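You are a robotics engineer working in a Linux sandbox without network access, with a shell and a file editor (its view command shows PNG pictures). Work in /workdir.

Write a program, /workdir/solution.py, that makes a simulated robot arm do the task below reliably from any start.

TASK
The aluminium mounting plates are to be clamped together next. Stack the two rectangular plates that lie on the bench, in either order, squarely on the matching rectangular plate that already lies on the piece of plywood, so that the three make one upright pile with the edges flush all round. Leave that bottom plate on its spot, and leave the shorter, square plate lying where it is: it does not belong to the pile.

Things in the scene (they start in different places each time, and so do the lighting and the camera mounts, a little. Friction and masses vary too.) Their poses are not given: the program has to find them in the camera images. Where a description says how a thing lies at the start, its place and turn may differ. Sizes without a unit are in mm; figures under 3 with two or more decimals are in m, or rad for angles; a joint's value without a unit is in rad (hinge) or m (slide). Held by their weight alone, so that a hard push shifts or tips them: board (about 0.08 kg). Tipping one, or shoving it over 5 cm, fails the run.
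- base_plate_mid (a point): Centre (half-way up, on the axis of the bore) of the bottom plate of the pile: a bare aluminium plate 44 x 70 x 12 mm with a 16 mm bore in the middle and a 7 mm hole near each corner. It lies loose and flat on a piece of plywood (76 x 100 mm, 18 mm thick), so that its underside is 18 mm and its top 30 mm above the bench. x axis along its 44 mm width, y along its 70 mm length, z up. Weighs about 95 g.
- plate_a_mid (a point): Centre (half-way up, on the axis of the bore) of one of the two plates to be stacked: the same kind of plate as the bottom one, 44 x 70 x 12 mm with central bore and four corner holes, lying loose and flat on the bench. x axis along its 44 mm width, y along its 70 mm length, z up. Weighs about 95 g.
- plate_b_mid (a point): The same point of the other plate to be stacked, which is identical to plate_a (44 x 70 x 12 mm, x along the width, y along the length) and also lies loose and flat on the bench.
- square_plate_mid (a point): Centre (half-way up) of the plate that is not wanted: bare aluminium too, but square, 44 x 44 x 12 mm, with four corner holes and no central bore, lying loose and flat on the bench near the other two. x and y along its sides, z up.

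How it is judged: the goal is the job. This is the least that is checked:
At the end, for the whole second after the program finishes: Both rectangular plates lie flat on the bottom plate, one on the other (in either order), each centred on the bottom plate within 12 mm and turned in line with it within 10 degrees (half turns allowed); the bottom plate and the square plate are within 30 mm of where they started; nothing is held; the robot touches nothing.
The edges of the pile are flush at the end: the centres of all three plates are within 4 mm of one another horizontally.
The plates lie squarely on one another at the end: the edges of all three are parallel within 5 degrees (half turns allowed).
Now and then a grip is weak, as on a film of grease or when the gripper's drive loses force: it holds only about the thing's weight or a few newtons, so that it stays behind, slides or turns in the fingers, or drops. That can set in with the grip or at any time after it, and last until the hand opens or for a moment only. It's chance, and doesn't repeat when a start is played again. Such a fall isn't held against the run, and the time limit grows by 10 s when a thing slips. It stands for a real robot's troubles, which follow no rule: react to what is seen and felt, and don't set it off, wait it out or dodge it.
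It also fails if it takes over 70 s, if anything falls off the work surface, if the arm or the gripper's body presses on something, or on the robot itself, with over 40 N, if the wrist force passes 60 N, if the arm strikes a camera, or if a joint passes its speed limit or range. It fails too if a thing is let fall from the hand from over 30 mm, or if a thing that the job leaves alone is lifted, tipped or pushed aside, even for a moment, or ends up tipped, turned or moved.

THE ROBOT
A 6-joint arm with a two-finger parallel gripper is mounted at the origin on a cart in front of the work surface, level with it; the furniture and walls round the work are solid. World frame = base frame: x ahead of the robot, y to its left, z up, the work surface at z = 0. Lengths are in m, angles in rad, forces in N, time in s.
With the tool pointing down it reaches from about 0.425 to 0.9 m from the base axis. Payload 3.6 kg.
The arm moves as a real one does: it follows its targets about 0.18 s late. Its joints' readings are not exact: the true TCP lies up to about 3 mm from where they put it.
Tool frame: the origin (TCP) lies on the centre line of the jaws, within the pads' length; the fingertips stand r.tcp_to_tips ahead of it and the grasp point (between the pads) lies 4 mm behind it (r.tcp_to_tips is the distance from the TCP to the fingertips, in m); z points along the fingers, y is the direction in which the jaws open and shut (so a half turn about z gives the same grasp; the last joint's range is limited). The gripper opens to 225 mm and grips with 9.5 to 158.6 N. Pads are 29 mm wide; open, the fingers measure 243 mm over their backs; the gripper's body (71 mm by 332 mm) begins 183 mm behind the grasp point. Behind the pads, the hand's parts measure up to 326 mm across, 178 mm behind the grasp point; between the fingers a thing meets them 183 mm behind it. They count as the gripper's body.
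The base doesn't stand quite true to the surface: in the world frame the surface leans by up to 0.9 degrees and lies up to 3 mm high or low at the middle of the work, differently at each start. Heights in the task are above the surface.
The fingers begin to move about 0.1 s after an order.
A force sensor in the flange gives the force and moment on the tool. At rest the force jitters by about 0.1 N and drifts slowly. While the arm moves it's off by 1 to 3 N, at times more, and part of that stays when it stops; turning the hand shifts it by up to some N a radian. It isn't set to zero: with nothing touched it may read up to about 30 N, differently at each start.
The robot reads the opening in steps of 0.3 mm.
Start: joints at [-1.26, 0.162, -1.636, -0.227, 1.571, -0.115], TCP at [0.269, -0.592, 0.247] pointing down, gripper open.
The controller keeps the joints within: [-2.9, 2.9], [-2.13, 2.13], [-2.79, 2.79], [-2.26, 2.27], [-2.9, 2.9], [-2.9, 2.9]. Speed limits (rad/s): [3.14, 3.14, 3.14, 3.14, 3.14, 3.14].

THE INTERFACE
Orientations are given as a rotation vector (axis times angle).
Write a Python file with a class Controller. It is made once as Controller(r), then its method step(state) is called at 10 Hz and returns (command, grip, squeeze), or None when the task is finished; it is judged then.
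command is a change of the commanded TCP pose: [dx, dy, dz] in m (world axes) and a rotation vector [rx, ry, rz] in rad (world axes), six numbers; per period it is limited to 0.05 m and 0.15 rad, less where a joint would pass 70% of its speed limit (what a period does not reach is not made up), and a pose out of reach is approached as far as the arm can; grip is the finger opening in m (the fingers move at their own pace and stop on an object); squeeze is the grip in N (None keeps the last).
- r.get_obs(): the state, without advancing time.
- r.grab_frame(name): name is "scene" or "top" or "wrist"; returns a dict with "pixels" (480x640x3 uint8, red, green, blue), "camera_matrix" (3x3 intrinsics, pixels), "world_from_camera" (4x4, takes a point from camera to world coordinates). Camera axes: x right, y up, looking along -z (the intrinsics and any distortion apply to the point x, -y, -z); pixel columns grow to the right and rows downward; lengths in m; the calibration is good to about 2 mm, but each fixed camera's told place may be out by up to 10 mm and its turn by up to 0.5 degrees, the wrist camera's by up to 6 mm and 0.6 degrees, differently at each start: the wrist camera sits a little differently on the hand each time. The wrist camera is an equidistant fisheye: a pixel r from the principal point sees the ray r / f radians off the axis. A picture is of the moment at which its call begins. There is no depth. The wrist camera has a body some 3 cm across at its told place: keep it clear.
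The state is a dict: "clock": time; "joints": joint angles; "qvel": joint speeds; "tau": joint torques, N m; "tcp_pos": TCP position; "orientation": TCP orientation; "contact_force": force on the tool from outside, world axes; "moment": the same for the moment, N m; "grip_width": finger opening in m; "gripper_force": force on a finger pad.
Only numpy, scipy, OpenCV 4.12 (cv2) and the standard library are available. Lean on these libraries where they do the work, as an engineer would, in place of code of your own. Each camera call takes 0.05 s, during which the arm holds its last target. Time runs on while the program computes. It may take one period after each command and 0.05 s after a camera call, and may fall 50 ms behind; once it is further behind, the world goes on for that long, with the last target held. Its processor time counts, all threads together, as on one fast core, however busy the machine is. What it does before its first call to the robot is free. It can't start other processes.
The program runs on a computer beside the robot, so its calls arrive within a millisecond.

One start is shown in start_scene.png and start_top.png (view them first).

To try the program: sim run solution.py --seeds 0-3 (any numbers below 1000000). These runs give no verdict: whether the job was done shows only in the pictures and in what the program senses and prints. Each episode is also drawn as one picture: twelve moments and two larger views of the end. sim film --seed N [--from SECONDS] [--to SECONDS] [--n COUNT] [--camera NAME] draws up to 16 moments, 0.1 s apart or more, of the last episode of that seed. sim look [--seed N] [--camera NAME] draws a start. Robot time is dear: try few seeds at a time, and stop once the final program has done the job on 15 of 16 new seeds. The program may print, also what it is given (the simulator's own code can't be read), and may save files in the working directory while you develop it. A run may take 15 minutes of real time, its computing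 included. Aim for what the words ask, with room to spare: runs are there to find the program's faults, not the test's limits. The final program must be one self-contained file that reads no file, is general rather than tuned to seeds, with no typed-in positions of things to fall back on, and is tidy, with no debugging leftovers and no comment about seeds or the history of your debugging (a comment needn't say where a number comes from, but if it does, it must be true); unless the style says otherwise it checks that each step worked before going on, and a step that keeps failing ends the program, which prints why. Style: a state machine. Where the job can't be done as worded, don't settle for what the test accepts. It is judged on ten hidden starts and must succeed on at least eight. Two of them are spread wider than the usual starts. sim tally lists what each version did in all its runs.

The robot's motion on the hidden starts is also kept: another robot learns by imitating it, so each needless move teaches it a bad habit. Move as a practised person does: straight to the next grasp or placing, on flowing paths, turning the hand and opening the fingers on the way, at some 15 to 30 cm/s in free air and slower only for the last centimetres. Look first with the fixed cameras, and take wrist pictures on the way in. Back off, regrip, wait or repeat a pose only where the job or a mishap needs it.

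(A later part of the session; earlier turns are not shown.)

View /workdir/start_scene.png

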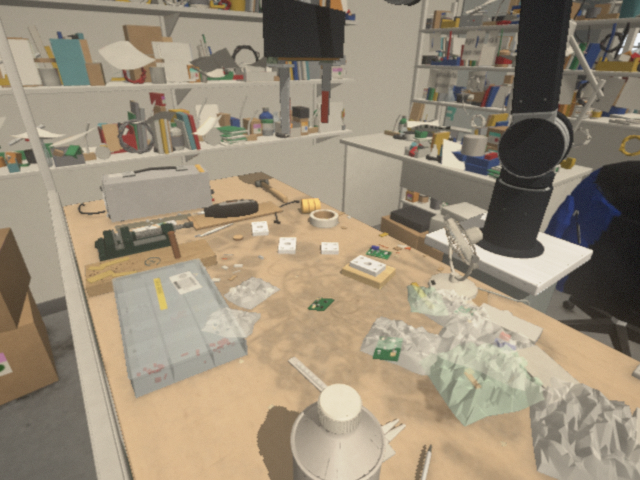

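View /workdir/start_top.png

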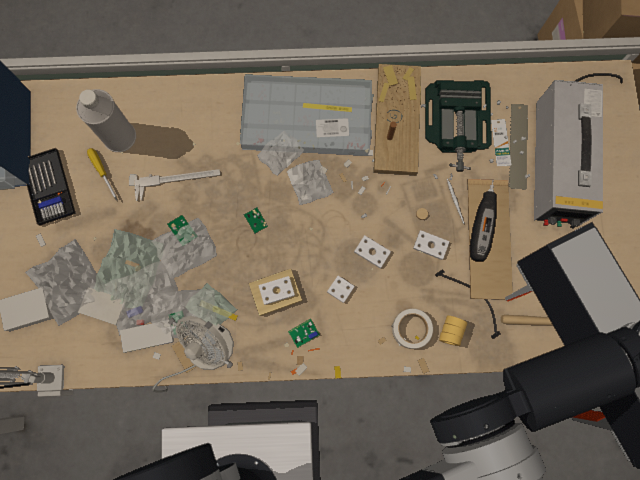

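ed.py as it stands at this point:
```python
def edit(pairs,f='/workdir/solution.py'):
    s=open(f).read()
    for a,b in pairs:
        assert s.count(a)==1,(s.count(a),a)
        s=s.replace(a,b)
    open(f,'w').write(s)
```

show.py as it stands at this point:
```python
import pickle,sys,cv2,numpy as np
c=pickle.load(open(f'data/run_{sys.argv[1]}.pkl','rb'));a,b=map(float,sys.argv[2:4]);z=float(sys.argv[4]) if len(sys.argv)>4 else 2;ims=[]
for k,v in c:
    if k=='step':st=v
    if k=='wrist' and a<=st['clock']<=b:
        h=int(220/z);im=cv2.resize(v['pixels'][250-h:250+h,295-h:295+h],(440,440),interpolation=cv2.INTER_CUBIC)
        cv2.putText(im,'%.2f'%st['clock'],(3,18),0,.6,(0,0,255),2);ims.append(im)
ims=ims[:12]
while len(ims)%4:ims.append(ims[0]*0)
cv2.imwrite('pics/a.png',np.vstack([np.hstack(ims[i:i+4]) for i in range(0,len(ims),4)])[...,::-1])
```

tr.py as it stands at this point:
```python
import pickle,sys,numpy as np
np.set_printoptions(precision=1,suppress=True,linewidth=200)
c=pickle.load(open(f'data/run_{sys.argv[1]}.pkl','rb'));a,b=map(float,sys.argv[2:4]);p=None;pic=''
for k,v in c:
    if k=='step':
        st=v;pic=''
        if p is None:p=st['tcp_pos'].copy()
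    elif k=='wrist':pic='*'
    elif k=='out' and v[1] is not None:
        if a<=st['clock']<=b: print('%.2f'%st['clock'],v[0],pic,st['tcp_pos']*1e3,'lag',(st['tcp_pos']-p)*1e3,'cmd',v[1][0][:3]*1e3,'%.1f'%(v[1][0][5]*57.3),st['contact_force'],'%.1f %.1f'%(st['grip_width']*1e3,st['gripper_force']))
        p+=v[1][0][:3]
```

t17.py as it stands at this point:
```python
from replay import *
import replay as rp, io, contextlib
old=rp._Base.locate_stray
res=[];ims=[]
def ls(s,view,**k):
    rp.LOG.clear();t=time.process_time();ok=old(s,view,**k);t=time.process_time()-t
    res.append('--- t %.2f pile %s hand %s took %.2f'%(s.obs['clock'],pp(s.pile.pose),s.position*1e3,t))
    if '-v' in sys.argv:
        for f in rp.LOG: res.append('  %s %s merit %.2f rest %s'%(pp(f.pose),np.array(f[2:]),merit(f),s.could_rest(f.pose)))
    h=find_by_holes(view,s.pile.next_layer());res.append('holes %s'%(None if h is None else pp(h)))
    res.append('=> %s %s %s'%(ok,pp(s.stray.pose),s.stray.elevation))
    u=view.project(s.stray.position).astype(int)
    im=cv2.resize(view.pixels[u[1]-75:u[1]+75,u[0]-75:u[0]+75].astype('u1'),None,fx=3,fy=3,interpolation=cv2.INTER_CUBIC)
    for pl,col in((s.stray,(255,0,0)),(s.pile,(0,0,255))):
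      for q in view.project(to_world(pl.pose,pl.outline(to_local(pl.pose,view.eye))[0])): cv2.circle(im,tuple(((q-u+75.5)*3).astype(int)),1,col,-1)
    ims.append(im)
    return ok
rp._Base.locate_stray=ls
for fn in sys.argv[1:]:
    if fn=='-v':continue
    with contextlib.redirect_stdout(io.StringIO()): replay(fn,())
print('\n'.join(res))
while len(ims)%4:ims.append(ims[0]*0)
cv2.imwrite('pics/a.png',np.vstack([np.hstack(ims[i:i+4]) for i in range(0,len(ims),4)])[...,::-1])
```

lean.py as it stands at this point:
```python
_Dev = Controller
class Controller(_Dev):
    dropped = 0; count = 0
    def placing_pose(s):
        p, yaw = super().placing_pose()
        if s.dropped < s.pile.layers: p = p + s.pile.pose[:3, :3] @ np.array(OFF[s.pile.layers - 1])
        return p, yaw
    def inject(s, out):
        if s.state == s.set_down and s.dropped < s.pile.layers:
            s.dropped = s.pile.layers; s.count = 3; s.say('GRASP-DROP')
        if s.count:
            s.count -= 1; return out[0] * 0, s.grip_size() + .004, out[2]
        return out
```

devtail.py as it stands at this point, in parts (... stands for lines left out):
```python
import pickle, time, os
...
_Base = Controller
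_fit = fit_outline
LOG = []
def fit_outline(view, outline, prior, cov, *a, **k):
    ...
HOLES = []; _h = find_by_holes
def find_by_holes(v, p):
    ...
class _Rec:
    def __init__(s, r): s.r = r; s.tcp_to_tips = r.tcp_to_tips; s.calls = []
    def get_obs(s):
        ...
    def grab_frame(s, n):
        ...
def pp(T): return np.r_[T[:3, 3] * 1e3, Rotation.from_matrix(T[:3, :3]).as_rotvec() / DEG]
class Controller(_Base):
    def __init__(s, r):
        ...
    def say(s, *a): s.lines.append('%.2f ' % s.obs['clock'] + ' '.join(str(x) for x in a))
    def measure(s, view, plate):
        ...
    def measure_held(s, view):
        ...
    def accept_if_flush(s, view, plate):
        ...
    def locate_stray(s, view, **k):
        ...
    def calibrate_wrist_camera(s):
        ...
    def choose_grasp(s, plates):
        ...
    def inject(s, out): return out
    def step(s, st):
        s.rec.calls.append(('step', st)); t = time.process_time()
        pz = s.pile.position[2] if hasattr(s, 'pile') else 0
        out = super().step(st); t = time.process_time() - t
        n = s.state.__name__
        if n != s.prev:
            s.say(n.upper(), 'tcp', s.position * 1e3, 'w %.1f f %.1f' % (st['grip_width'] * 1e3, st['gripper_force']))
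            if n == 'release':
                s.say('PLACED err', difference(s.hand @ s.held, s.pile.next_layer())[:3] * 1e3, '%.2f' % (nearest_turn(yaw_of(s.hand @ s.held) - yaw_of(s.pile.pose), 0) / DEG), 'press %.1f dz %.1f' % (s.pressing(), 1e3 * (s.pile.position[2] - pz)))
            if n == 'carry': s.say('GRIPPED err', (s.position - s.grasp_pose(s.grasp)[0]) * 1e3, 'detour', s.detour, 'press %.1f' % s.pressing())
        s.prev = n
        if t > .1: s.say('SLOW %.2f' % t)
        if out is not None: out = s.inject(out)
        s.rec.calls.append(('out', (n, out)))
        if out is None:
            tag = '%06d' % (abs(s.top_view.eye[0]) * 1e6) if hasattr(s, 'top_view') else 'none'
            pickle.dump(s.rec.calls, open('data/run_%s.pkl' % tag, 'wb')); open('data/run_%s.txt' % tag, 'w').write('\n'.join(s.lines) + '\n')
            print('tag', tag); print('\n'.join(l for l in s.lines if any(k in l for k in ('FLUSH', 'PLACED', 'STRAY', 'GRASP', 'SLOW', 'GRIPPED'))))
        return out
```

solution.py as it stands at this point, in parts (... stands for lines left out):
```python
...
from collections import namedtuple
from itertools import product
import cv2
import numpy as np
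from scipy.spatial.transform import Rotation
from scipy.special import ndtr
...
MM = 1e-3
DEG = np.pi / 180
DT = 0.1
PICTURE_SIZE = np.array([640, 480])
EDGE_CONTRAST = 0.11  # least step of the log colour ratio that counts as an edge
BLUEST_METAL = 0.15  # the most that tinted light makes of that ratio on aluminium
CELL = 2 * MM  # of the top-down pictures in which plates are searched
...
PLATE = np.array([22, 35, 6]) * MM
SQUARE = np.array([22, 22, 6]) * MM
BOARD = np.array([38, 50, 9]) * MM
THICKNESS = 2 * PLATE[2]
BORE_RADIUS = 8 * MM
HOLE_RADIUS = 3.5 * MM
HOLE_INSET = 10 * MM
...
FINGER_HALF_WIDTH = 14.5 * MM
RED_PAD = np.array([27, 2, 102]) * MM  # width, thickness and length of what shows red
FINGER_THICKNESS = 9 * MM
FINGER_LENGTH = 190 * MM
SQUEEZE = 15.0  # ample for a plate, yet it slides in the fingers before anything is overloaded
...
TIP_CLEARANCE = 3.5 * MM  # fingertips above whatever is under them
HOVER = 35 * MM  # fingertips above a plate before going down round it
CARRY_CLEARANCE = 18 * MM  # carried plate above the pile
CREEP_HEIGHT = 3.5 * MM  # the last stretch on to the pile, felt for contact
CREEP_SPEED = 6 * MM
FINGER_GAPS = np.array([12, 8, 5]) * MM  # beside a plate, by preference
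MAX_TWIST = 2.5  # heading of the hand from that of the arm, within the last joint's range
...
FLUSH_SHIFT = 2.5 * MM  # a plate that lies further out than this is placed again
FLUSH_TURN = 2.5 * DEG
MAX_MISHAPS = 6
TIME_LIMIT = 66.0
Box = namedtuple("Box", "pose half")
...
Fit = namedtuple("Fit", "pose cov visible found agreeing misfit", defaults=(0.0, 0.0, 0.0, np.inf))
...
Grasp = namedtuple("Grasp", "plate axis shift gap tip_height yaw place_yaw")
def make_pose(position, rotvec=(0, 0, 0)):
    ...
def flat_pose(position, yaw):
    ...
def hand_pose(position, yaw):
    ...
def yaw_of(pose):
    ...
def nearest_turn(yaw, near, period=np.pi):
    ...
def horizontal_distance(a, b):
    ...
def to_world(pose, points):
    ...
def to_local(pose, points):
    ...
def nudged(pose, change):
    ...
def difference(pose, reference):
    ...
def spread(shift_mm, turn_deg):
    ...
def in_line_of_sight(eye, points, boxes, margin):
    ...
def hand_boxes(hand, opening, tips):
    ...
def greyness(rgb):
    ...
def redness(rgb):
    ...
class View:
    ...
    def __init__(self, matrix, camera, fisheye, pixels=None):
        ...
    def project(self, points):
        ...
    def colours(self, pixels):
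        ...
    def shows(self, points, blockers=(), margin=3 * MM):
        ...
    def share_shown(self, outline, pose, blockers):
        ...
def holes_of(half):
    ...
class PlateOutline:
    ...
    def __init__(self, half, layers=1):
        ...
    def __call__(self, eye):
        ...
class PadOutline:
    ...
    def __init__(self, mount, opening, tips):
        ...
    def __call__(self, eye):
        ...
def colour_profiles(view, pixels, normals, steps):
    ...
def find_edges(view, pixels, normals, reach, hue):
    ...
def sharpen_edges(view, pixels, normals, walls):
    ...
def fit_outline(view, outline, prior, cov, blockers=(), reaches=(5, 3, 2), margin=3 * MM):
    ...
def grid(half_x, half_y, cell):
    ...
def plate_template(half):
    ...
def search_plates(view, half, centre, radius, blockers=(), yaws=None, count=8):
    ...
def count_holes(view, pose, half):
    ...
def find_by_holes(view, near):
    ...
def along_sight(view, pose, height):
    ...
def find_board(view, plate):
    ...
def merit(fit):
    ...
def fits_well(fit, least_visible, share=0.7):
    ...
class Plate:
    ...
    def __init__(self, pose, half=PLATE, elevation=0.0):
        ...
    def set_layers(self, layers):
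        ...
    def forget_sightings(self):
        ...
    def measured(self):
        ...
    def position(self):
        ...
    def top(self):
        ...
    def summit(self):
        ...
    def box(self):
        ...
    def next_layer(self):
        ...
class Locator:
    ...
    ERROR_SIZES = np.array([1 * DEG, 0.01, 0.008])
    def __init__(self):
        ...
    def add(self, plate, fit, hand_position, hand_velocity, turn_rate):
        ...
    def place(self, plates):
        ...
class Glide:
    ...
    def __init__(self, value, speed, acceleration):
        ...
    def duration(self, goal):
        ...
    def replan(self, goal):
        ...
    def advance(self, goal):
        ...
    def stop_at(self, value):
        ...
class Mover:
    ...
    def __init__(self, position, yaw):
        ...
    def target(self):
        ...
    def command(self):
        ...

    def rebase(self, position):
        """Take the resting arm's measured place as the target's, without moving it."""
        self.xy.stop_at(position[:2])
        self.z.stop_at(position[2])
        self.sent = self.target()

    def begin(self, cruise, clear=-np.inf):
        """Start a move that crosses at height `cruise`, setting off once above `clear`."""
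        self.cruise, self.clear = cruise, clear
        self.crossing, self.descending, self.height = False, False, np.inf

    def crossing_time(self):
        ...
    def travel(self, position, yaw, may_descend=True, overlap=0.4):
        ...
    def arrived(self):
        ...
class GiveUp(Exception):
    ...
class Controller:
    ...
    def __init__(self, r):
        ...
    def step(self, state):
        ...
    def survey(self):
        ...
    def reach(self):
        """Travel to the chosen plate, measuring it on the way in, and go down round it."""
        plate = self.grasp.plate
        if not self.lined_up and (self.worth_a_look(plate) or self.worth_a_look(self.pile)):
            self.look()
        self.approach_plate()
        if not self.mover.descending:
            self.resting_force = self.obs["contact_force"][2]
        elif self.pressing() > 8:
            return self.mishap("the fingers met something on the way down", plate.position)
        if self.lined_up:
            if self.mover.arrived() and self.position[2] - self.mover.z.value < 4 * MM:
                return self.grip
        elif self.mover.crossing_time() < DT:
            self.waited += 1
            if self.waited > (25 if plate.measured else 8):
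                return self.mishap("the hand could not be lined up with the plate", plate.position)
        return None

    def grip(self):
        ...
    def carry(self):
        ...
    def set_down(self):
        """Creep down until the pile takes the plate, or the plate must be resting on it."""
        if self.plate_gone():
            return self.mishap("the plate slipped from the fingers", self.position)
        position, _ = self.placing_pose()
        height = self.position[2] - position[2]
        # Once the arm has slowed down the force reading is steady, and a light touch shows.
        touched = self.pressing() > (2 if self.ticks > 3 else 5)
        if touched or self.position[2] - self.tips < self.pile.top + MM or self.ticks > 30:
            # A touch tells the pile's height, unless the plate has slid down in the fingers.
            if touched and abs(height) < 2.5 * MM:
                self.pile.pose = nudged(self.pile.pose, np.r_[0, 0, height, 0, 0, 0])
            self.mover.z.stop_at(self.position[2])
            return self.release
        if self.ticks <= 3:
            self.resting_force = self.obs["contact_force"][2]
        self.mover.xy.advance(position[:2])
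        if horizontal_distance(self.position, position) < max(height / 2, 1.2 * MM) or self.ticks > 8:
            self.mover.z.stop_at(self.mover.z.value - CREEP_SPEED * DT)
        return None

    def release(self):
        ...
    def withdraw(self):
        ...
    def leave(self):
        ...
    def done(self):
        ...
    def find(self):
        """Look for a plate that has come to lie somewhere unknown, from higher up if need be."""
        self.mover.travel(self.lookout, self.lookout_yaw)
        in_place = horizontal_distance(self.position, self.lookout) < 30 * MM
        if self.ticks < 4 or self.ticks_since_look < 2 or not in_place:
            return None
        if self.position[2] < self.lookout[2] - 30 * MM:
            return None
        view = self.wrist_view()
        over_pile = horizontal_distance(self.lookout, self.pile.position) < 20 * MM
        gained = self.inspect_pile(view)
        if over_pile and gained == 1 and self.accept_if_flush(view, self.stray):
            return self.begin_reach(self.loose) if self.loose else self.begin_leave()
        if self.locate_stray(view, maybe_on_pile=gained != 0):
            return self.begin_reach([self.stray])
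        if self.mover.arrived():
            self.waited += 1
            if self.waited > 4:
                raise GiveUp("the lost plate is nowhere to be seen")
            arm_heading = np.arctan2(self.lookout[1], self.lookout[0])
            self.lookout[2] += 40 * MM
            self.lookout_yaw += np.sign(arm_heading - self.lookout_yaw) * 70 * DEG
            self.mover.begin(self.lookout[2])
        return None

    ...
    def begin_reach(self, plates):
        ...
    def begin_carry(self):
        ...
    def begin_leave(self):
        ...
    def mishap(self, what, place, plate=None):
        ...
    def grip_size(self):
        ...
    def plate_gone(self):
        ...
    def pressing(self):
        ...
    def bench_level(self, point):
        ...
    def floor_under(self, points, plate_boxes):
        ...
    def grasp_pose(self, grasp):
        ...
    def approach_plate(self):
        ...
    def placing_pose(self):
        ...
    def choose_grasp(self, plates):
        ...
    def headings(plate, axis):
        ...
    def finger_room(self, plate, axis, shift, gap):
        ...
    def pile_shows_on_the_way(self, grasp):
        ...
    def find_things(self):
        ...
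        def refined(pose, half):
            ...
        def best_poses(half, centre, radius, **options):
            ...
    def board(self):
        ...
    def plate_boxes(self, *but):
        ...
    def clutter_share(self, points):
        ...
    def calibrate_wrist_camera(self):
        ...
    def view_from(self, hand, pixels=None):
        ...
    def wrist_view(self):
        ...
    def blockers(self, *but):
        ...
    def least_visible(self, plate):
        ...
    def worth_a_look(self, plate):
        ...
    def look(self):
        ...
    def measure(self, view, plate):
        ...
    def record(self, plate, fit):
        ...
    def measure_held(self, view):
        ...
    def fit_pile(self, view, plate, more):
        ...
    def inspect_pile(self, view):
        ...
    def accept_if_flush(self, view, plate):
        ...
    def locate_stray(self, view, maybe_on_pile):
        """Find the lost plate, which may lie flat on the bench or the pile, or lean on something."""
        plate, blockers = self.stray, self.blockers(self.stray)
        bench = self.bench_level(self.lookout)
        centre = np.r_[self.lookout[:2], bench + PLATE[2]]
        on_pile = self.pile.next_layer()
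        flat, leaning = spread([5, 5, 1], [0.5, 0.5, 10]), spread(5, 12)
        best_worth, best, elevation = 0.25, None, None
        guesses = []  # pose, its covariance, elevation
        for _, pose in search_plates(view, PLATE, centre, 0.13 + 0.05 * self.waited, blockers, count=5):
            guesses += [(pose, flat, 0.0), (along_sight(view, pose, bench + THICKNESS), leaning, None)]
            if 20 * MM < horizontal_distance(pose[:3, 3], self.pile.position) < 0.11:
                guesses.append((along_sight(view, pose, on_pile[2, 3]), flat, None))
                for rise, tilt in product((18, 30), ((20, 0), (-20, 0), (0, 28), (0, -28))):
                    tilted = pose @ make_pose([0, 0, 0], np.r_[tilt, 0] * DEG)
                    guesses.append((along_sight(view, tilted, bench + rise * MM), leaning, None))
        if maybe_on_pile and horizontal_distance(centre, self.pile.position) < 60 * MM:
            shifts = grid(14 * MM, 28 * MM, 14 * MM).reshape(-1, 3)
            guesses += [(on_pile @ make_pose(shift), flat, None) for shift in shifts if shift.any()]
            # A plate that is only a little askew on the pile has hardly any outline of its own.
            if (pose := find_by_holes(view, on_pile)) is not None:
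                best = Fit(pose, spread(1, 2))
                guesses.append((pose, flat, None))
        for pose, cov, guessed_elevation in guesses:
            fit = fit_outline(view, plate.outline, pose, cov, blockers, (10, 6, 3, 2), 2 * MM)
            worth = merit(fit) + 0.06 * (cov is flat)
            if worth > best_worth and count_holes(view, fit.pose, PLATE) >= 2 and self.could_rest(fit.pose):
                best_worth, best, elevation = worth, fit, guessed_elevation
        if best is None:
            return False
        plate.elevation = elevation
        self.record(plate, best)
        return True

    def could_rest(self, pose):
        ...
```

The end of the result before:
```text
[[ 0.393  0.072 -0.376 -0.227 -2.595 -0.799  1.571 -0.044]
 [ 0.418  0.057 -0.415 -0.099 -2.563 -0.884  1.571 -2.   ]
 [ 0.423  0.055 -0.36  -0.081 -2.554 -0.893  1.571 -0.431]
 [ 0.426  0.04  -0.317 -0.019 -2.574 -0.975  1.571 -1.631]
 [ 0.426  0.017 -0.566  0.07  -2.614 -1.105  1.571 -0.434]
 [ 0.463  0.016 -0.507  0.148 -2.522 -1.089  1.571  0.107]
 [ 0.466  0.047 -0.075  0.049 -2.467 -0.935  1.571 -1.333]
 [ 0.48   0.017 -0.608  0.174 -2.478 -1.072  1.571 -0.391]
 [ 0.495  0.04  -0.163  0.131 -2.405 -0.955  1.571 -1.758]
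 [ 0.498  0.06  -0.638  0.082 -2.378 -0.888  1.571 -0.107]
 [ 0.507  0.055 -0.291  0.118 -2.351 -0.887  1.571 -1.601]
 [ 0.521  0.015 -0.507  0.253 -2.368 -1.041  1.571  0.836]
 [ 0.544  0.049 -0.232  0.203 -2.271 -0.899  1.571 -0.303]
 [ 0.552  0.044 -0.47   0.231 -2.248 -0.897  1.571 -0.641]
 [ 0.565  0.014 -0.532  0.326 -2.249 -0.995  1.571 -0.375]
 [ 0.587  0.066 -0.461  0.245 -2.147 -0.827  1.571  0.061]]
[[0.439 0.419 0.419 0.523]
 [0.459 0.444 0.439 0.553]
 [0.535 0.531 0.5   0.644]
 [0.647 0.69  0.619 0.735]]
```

```bash
cd /workdir && python3 - <<'E'
from ed import edit
edit([('''    def begin(self, cruise, clear=-np.inf):''','''    def make_up(self, position):
        """Make up for commands that the now resting arm could not follow."""
        if horizontal_distance(position, self.xy.value) > 2.5 * MM:
            self.rebase(position)

    def begin(self, cruise, clear=-np.inf):'''),
('''            self.waited += 1
            if self.waited > (25 if plate.measured else 8):''','''            self.waited += 1
            if self.waited == 7:
                self.mover.make_up(self.position)
            if self.waited > (25 if plate.measured else 8):'''),
('''        self.mover.xy.advance(position[:2])
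        if horizontal_distance(self.position, position) < max(height / 2, 1.2 * MM) or self.ticks > 8:
''','''        if self.ticks == 6:
            self.mover.make_up(self.position)
        self.mover.xy.advance(position[:2])
        if horizontal_distance(self.position, position) < max(height / 2, 1.2 * MM) or self.ticks > 11:
''')],f='/workdir/solution.py')
E
cat > lean.py <<'E'
_Dev = Controller
class Controller(_Dev):
    dropped = 0; count = 0; hold = False
    def placing_pose(s):
        p, yaw = super().placing_pose()
        if s.dropped < s.pile.layers or s.hold: p = p + s.pile.pose[:3, :3] @ np.array(OFF[s.pile.layers - 1])
        return p, yaw
    def inject(s, out):
        if s.state == s.find: s.hold = False
        if s.state == s.set_down and s.dropped < s.pile.layers:
            s.dropped = s.pile.layers; s.count = 2; s.hold = True; s.say('GRASP-DROP')
        if s.count:
            s.count -= 1; return out[0], s.grip_size() + .004, out[2]
        return out
E
(cat solution.py devtail.py; echo "OFF=((0,.039,0),(0,-.040,0))"; cat lean.py) > dev.py; sim run dev.py --seeds 160
```

```text
seed 160: ran (23.12 s, 5.08 s of it while the program computed)
  peaks (forces smoothed over 0.04 s; joint_speed as a share of its limit): {'wrist_N': 3.51, 'joint_speed': 0.33}
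  printed:
    6.9 s: the plate slipped from the fingers
    9.5 s: the fingers did not close on the plate
    Stopped in state 'find': the lost plate is nowhere to be seen
    tag 245066
    0.00 GRASP [ 436.6  -452.52    6.02   -0.03    0.02  155.11] axis 1 [ 0.   5.  -2.5] yaws [-65.61 -24.89  29.43]
    0.00 SLOW 0.38
    3.13 GRIPPED err [ 0.2  -0.4   0.69] detour False press 0.0
    6.53 GRASP-DROP
    7.53 STRAY True [549.43  44.64  35.22  -0.01  -0.    29.85] None [ 0.  0.  0. inf]
    7.53 GRASP [549.43  44.64  35.22  -0.01  -0.    29.85] axis 1 [ 0.    8.   -2.23] yaws [30.   29.85 30.11]
    7.53 SLOW 0.37
    10.13 STRAY False [549.43  44.64  35.22  -0.01  -0.    29.85] None [ 0.  0.  0. inf]
    10.13 SLOW 0.26
    10.92 STRAY False [549.43  44.64  35.22  -0.01  -0.    29.85] None [0.73 0.   0.    inf]
    10.92 SLOW 0.17
    11.29 STRAY False [549.43  44.64  35.22  -0.01  -0.    29.85] None [0.16 0.15 0.14 0.53]
    11.29 SLOW 0.27
    11.78 STRAY False [549.43  44.64  35.22  -0.01  -0.    29.85] None [0.51 0.51 0.41 1.26]
    11.78 SLOW 0.27
    12.26 STRAY False [549.43  44.64  35.22  -0.01  -0.    29.85] None [0.33 0.33 0.32 0.48]
    12.26 SLOW 0.21
    12.68 STRAY False [549.43  44.64  35.22  -0.01  -0.    29.85] None [0.06 0.06 0.05 0.87]
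    12.68 SLOW 0.25
    13.14 STRAY False [549.43  44.64  35.22  -0.01  -0.    29.85] None [0.03 0.03 0.03 0.26]
    13.14 SLOW 0.28
    13.93 STRAY False [549.43  44.64  35.22  -0.01  -0.    29.85] None [0.22 0.21 0.18 0.96]
    13.93 SLOW 0.25
    14.42 STRAY False [549.43  44.64  35.22  -0.01  -0.    29.85] None [0.5  0.5  0.42 0.99]
    14.42 SLOW 0.23
    14.88 STRAY False [549.43  44.64  35.22  -0.01  -0.    29.85] None [0.38 0.38 0.31 1.07]
    14.88 SLOW 0.14
    15.23 STRAY False [549.43  44.64  35.22  -0.01  -0.    29.85] None [ 0.  0.  0. inf]
    15.23 SLOW 0.13
    15.58 STRAY False [549.43  44.64  35.22  -0.01  -0.    29.85] None [0.26 0.26 0.26 0.38]
    15.58 SLOW 0.14
    15.93 STRAY False [549.43  44.64  35.22  -0.01  -0.    29.85] None [0.26 0.26 0.24 0.45]
    15.93 SLOW 0.14
    16.59 STRAY False [549.43  44.64  35.22  -0.01  -0.    29.85] None [0.36 0.31 0.29 0.62]
    16.59 SLOW 0.17
    16.98 STRAY False [549.43  44.64  35.22  -0.01  -0.    29.85] None [0.43 0.43 0.36 1.19]
    16.98 SLOW 0.19
    17.40 STRAY False [549.43  44.64  35.22  -0.01  -0.    29.85] None [0.46 0.46 0.36 1.37]
    17.40 SLOW 0.19
    17.81 STRAY False [549.43  44.64  35.22  -0.01  -0.    29.85] None [0.29 0.29 0.29 0.53]
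    17.81 SLOW 0.18
    18.21 STRAY False [549.43  44.64  35.22  -0.01  -0.    29.85] None [0.4  0.4  0.37 0.77]
    18.21 SLOW 0.18
    18.61 STRAY False [549.43  44.64  35.22  -0.01  -0.    29.85] None [0.42 0.41 0.39 0.35]
    18.61 SLOW 0.20
    19.32 STRAY False [549.43  44.64  35.22  -0.01  -0.    29.85] None [0.41 0.41 0.32 1.54]
    19.32 SLOW 0.23
    19.77 STRAY False [549.43  44.64  35.22  -0.01  -0.    29.85] None [0.38 0.38 0.36 0.59]
    19.77 SLOW 0.22
    20.22 STRAY False [549.43  44.64  35.22  -0.01  -0.    29.85] None [0.31 0.31 0.24 1.13]
    20.22 SLOW 0.23
    20.66 STRAY False [549.43  44.64  35.22  -0.01  -0.    29.85] None [0.68 0.37 0.33 0.18]
    20.66 SLOW 0.23
    21.12 STRAY False [549.43  44.64  35.22  -0.01  -0.    29.85] None [0.44 0.44 0.31 1.24]
    21.12 SLOW 0.22
    21.56 STRAY False [549.43  44.64  35.22  -0.01  -0.    29.85] None [0.45 0.45 0.45 0.44]
    21.56 SLOW 0.22
seed 160 drawn, picture: /workdir/pics/film_30_160.png
1 run
```

```bash
cd /workdir && cp data/run_245066.pkl old2/drop160.pkl; python3 show.py 245066 7 15.3 1.6; sed -n '/GRASP-DROP/,$p' data/run_245066.txt | head -12; python3 tr.py 245066 8.4 10
```

View /workdir/pics/a.png

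```text
6.53 GRASP-DROP
6.93 FIND tcp [528.16  77.96  44.18] w 65.6 f 0.0
7.53 STRAY True [549.43  44.64  35.22  -0.01  -0.    29.85] None [ 0.  0.  0. inf]
7.53 GRASP [549.43  44.64  35.22  -0.01  -0.    29.85] axis 1 [ 0.    8.   -2.23] yaws [30.   29.85 30.11]
7.53 REACH tcp [524.82  77.97  75.78] w 80.1 f 0.0
7.53 SLOW 0.37
9.23 GRIP tcp [549.4   44.75  42.44] w 85.9 f 0.0
9.53 FIND tcp [549.42  44.74  40.95] w 64.8 f 0.0
10.13 STRAY False [549.43  44.64  35.22  -0.01  -0.    29.85] None [ 0.  0.  0. inf]
10.13 SLOW 0.26
10.92 STRAY False [549.43  44.64  35.22  -0.01  -0.    29.85] None [0.73 0.   0.    inf]
10.92 SLOW 0.17
8.43 reach  [542.9  55.9  85.2] lag [-6.3 10.8 17.7] cmd [ 0.  -0.1 -8.6] 0.0 [-4.9 -1.3 15. ] 85.9 0.0
8.53 reach  [550.2  49.3  78.2] lag [ 1.   4.3 19.3] cmd [ 0.  0. -4.] 0.0 [-1.6 -1.3 15.1] 85.9 0.0
8.63 reach  [553.7  46.2  70.5] lag [ 4.5  1.2 15.6] cmd [ 0.   0.  -0.3] 0.0 [-3.  -1.1 14.7] 85.9 0.0
8.73 reach  [552.7  45.1  62.8] lag [3.5 0.1 8.2] cmd [ 0.   0.  -2.8] 0.0 [-4.5 -0.3 12.6] 85.9 0.0
8.83 reach  [551.4  44.9  58.3] lag [ 2.2 -0.2  6.6] cmd [ 0.   0.  -5.8] 0.0 [-4.6 -0.1 15.2] 85.9 0.0
8.93 reach  [550.8  44.8  54.9] lag [ 1.5 -0.2  9. ] cmd [ 0.   0.  -4.8] 0.0 [-4.  -0.  15.6] 85.9 0.0
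9.03 reach  [550.3  44.8  50.3] lag [ 1.  -0.2  9.2] cmd [ 0.   0.  -0.8] 0.0 [-3.1  0.3 15. ] 85.9 0.0
9.13 reach  [549.7  44.8  45.3] lag [ 0.5 -0.3  5. ] cmd [0. 0. 0.] 0.0 [-4.3 -1.2 14.3] 85.9 0.0
9.23 grip  [549.4  44.7  42.4] lag [ 0.2 -0.3  2.1] cmd [0. 0. 0.] 0.0 [-3.6 -0.3 14.3] 85.9 0.0
9.33 grip  [549.4  44.8  41.4] lag [ 0.2 -0.3  1.1] cmd [0. 0. 0.] 0.0 [-3.7 -0.2 15. ] 85.9 0.0
9.43 grip  [549.4  44.7  41. ] lag [ 0.2 -0.3  0.7] cmd [0. 0. 0.] 0.0 [-3.6 -0.1 14.7] 77.6 0.0
9.53 find  [549.4  44.7  40.9] lag [ 0.2 -0.3  0.7] cmd [0.  0.  3.2] 0.0 [-3.7  0.1 14.9] 64.8 0.0
9.63 find  [549.4  44.7  40.9] lag [ 0.2 -0.3 -2.5] cmd [0.  0.  8.2] 0.0 [-4.  -0.2 14.7] 58.7 0.0
9.73 find  [549.   44.8  40.9] lag [ -0.3  -0.3 -10.8] cmd [ 0.   0.  11.2] 0.0 [-3.5 -0.9 14. ] 67.0 0.0
9.83 find  [544.7  45.   42.7] lag [ -4.5  -0.  -20.2] cmd [ 0.   0.  12.3] 0.0 [-5.6 -0.4 10.8] 80.1 0.0
9.93 find  [545.5  44.9  52.4] lag [ -3.7  -0.1 -22.8] cmd [ 0.   0.  11.4] 0.0 [-3.6 -0.3 14.1] 85.3 0.0
```

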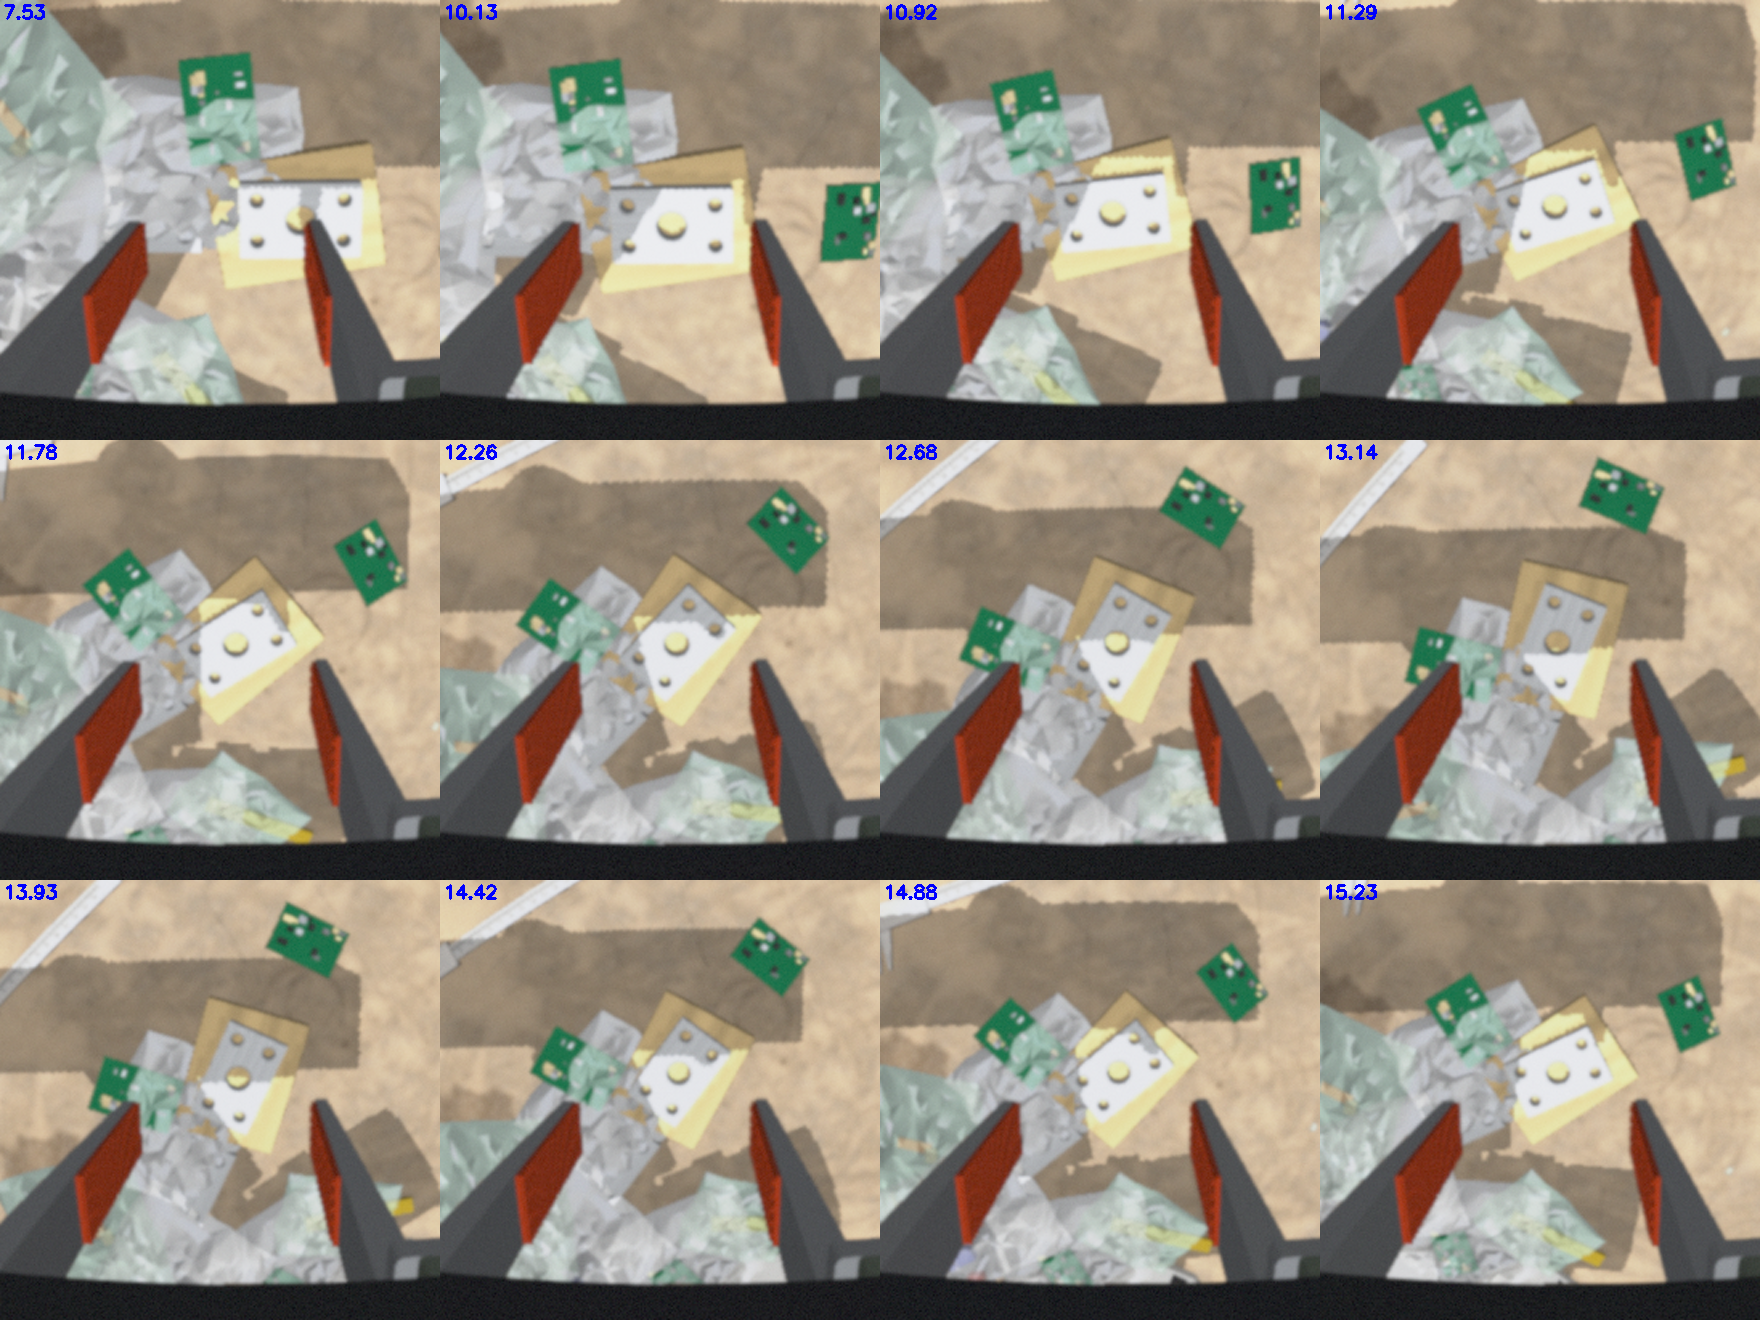

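```bash
cd /workdir && python3 - <<'E'
from ed import edit
edit([('''            if 20 * MM < horizontal_distance(pose[:3, 3], self.pile.position) < 0.11:
                guesses.append((along_sight(view, pose, on_pile[2, 3]), flat, None))
''','''            if 20 * MM < horizontal_distance(pose[:3, 3], self.pile.position) < 0.11:
                if maybe_on_pile:
                    guesses.append((along_sight(view, pose, on_pile[2, 3]), flat, None))
''')],f='/workdir/solution.py')
s=open('lean.py').read().replace("p = p + s.pile.pose[:3, :3] @ np.array(OFF[s.pile.layers - 1])","o = s.pile.pose[:3, :3] @ np.array(OFF[s.pile.layers - 1]); p = p - o * np.sign(o[1])")
open('lean.py','w').write(s)
E
(cat solution.py devtail.py; echo "OFF=((0,.039,0),(0,.040,0))"; cat lean.py) > dev.py; sim run dev.py --seeds 183 | grep -v SLOW
```

```text
seed 183: stopped at 32.72 s: the force at the wrist passed 60 N (32.72 s, 2.38 s of it while the program computed)
  peaks (forces smoothed over 0.04 s; joint_speed as a share of its limit): {'wrist_N': 61.18, 'joint_speed': 0.43}
  printed:
    6.6 s: the plate slipped from the fingers
    13.8 s: the plate does not lie flush
    28.5 s: the plate slipped from the fingers
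seed 183 drawn, picture: /workdir/pics/film_31_183.png
1 run
```

```bash
cd /workdir && sim film --seed 183 --from 6.2 --to 16 --n 16 --camera wrist; cp $(ls -t pics/*.png | head -1) pics/b.png; sim film --seed 183 --from 28 --to 32.7 --n 16 --camera wrist;  cp $(ls -t pics/*.png | head -1) pics/c.png
```

View /workdir/pics/b.png

View /workdir/pics/c.png

```text
picture: /workdir/pics/part_0_183.png
picture: /workdir/pics/part_1_183.png
```

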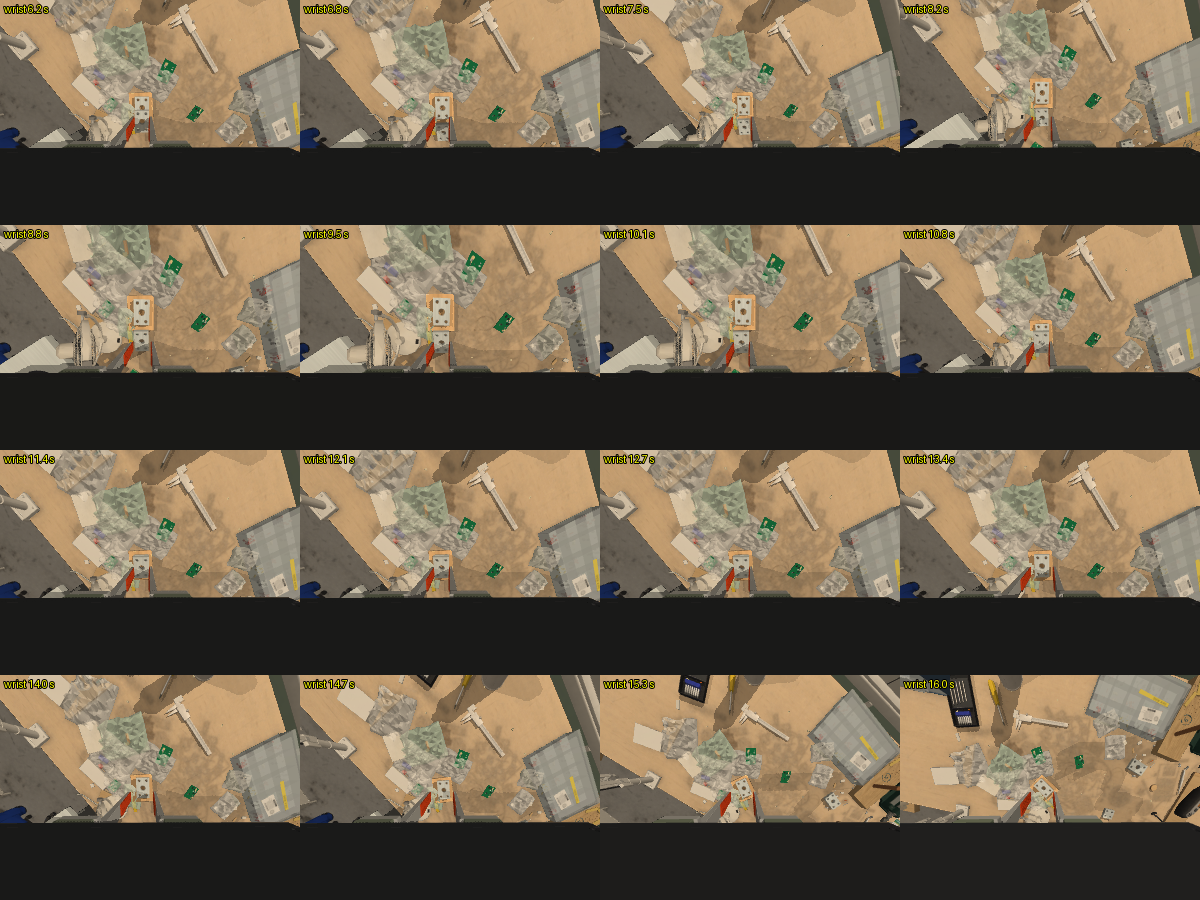

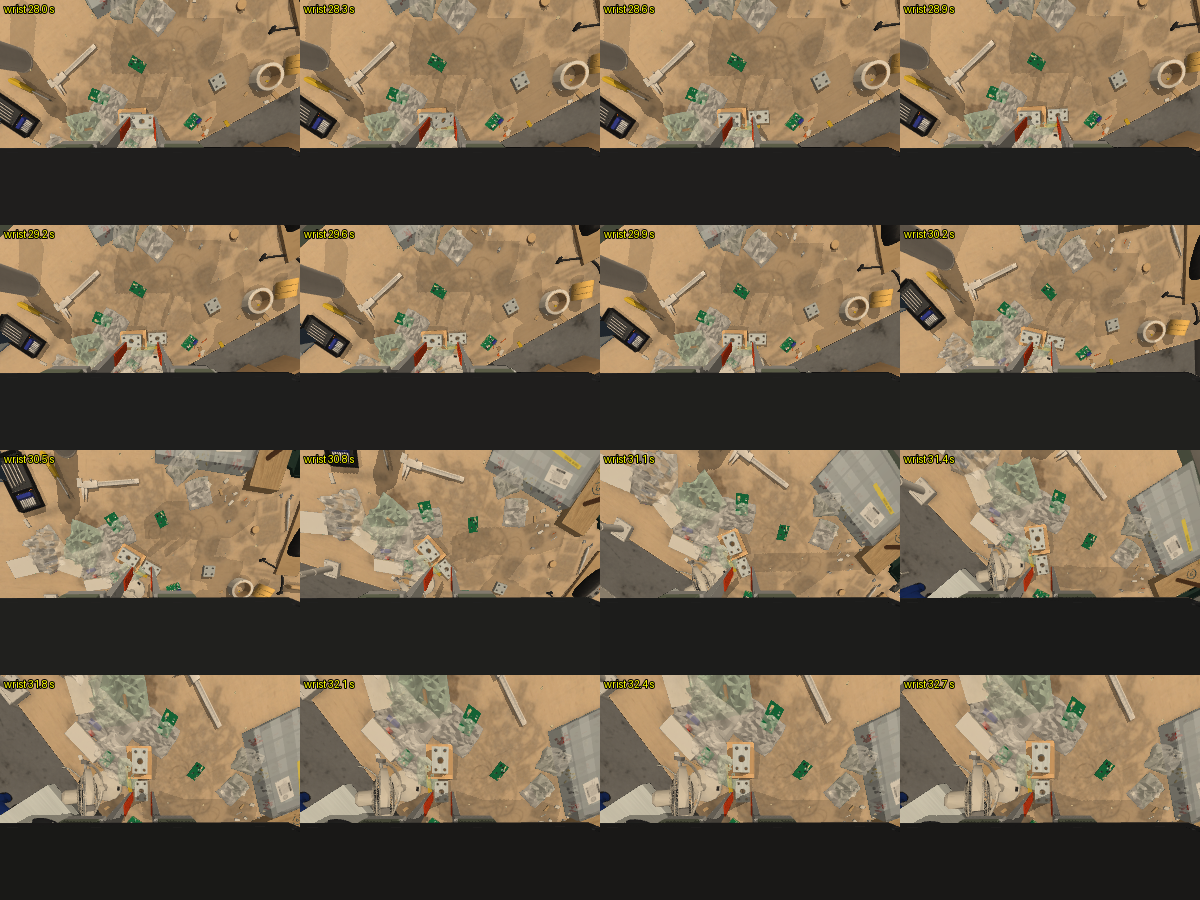

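```bash
cd /workdir && python3 - <<'E'
from ed import edit
edit([('''        if out is None:
''','''        if 'STREAM' in globals():
            if not hasattr(s, 'fh'): s.fh = open('data/stream.pkl', 'wb'); s.ft = open('data/run_stream.txt', 'w'); s.n = s.m = 0
            pickle.dump(s.rec.calls[s.n:], s.fh); s.fh.flush(); s.n = len(s.rec.calls); s.ft.write(''.join(l + '\\n' for l in s.lines[s.m:])); s.ft.flush(); s.m = len(s.lines)
        if out is None:
''')],f='/workdir/devtail.py')
E
cat > unstream.py <<'E'
import pickle
f=open('data/stream.pkl','rb');c=[]
try:
    while 1:c+=pickle.load(f)
except EOFError:pass
pickle.dump(c,open('data/run_stream.pkl','wb'))
E
(cat solution.py devtail.py; echo "STREAM=1;OFF=((0,.039,0),(0,.040,0))"; cat lean.py) > dev.py; sim run dev.py --seeds 183 | head -8; python3 unstream.py; sed -n '/GRASP-DROP/,$p' data/run_stream.txt | cut -c1-190; cp data/run_stream.pkl old2/lean183.pkl; python3 t17.py old2/lean183.pkl
```

View /workdir/pics/a.png

```text
seed 183: stopped at 22.43 s: the force at the wrist passed 60 N (22.43 s, 0.92 s of it while the program computed)
  peaks (forces smoothed over 0.04 s; joint_speed as a share of its limit): {'wrist_N': 66.06, 'joint_speed': 0.43}
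  printed:
    6.5 s: the plate slipped from the fingers
    18.2 s: the plate slipped from the fingers
seed 183 drawn, picture: /workdir/pics/film_32_183.png
1 run
6.12 GRASP-DROP
6.53 FIND tcp [438.76  29.68  48.21] w 39.6 f 0.0
7.12 STRAY True [413.78  -8.47  21.27 -10.63 -22.78 152.55] None [0.1  0.1  0.09 0.6 ]
7.12 GRASP [413.78  -8.47  21.27 -10.63 -22.78 152.55] axis 0 [ 0.   12.   -3.95] yaws [58.84 63.68 58.87]
7.12 REACH tcp [435.16  30.09  79.86] w 54.0 f 0.0
7.12 SLOW 0.32
7.64   meas tgt [415.    -7.7   23.73 -10.85 -22.88 152.07] [1.   1.   0.79 1.51] -> [414.18  -8.    22.83] [0. 0. 0.] d 44
7.64   meas pile [458.59  62.54  27.87  -0.     0.18 148.78] [0.96 0.96 0.96 0.42] -> [459.19  62.52  27.88] [0. 0. 0.] d 40
7.89   meas tgt [414.94  -7.32  25.16 -11.41 -23.57 151.89] [0.98 0.98 0.69 1.69] -> [414.31  -7.75  23.63] [0. 0. 0.] d 27
8.14   meas tgt [414.83  -7.31  26.44 -11.85 -24.24 151.61] [0.98 0.98 0.67 1.58] -> [414.37  -7.68  24.22] [0. 0. 0.] d 8
8.89 GRIP tcp [414.8   -7.51  32.04] w 67.9 f 0.0
9.39 CARRY tcp [414.52  -7.65  28.35] w 43.8 f 15.0
9.39 GRIPPED err [0.15 0.03 0.08] detour False press 0.0
9.59   held 1 [ -0.24  -0.25  -4.12 -15.08 -15.    88.79] [0.58 0.58 0.51 0.61]
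10.04   held 2 [ -1.23  -0.2   -6.92 -13.21 -13.58  88.36] [0.54 0.54 0.48 0.42]
10.79 SET_DOWN tcp [460.1   62.06  65.79] w 43.8 f 14.9
11.39 RELEASE tcp [459.97  63.71  58.06] w 43.8 f 14.9
11.39 PLACED err [ 0.32  0.03 10.17] 0.01 press 2.4 dz 1.1
11.59 GRASP [ 637.03 -295.47    4.49    0.      0.    166.27] axis 1 [ 0.   12.   -2.49] yaws [ 59.64 -13.73 -31.22]
11.59 WITHDRAW tcp [459.88  63.71  57.53] w 52.1 f 0.0
12.09 FLUSH True [0.93 0.93 0.89 0.41] holes [1.48 1.52 0.  ]
12.09 REACH tcp [456.33  63.82  77.86] w 67.9 f 0.0
13.04   meas tgt [ 638.6  -294.07    2.5     0.06   -0.06  166.31] [0.96 0.95 0.94 0.3 ] -> [ 636.82 -295.61    4.43] [0. 0. 0.] d 226
13.39   meas tgt [ 637.65 -294.33    3.93    0.01    0.08  166.38] [0.97 0.97 0.97 0.44] -> [ 636.72 -295.68    4.4 ] [0. 0. 0.] d 129
13.64   meas tgt [ 637.25 -294.79    4.73    0.11    0.13  166.44] [0.98 0.98 0.98 0.44] -> [ 636.68 -295.68    4.46] [0. 0. 0.] d 70
13.89   meas tgt [ 637.01 -295.27    5.18    0.2    -0.03  166.43] [0.94 0.94 0.93 0.46] -> [ 636.69 -295.63    4.56] [0. 0. 0.] d 27
14.14   meas tgt [ 636.9  -295.48    4.76    0.2     0.    166.42] [0.96 0.96 0.94 0.42] -> [ 636.76 -295.58    4.57] [0. 0. 0.] d 6
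14.79 GRIP tcp [ 637.44 -296.01   13.54] w 93.9 f 0.0
15.29 CARRY tcp [ 636.86 -295.71   10.29] w 69.8 f 15.0
15.29 GRIPPED err [ 0.1  -0.13  0.22] detour False press 0.0
15.49   held 1 [   0.07   -0.06   -5.72   -0.09    0.   -179.86] [0.67 0.67 0.6  0.72]
15.94   held 1 [   0.09   -0.06   -5.71   -0.1     0.   -179.87] [0.71 0.71 0.62 0.63]
16.39   held 1 [   0.05   -0.08   -5.7    -0.11    0.   -179.92] [0.71 0.71 0.62 0.54]
16.84   held 1 [   0.09   -0.08   -5.69   -0.12    0.   -179.94] [0.71 0.71 0.63 0.43]
17.29   held 1 [   0.07   -0.05   -5.68   -0.13    0.   -179.91] [0.65 0.65 0.59 0.7 ]
17.84 SET_DOWN tcp [440.49  27.22  68.43] w 69.8 f 15.0
17.84 GRASP-DROP
18.24 FIND tcp [439.1   28.09  60.52] w 65.6 f 0.0
18.84 STRAY True [412.21 -19.7   10.39   7.82   0.75 150.24] None [ 0.  0.  0. inf]
18.84 GRASP [412.21 -19.7   10.39   7.82   0.75 150.24] axis 0 [12.    5.   -3.61] yaws [-31.03  60.31  59.06]
18.84 REACH tcp [435.5   28.5   92.08] w 93.9 f 0.0
18.84 SLOW 0.42
19.47   meas tgt [412.59 -19.58   8.79   8.08   0.58 150.18] [0.82 0.82 0.82 0.27] -> [412.01 -19.65   9.57] [0. 0. 0.] d 55
19.47   meas pile [459.13  62.6   26.41   0.1   -0.16 149.28] [0.72 0.72 0.7  0.34] -> [459.71  62.59  26.41] [0. 0. 0.] d 40
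20.12   meas tgt [412.13 -19.51   7.98   8.     0.68 150.13] [0.63 0.63 0.63 0.33] -> [411.88 -19.58   9.09] [0. 0. 0.] d 39
20.47   meas tgt [411.84 -19.62   7.83   8.25   1.54 150.25] [0.71 0.71 0.71 0.28] -> [411.8  -19.58   8.83] [0. 0. 0.] d 23
20.82   meas tgt [411.37 -19.71   6.1    6.54   3.08 149.88] [0.81 0.81 0.81 0.41] -> [411.69 -19.55   8.21] [0. 0. 0.] d 8
22.37 GRIP tcp [402.07 -30.39  12.8 ] w 54.0 f 0.0

Traceback (most recent call last):
  File "/workdir/t17.py", line 24, in <module>
    cv2.imwrite('pics/a.png',np.vstack([np.hstack(ims[i:i+4]) for i in range(0,len(ims),4)])[...,::-1])
                             ~~~~~~~~~^^^^^^^^^^^^^^^^^^^^^^^^^^^^^^^^^^^^^^^^^^^^^^^^^^^^^^
ValueError: need at least one array to concatenate
```

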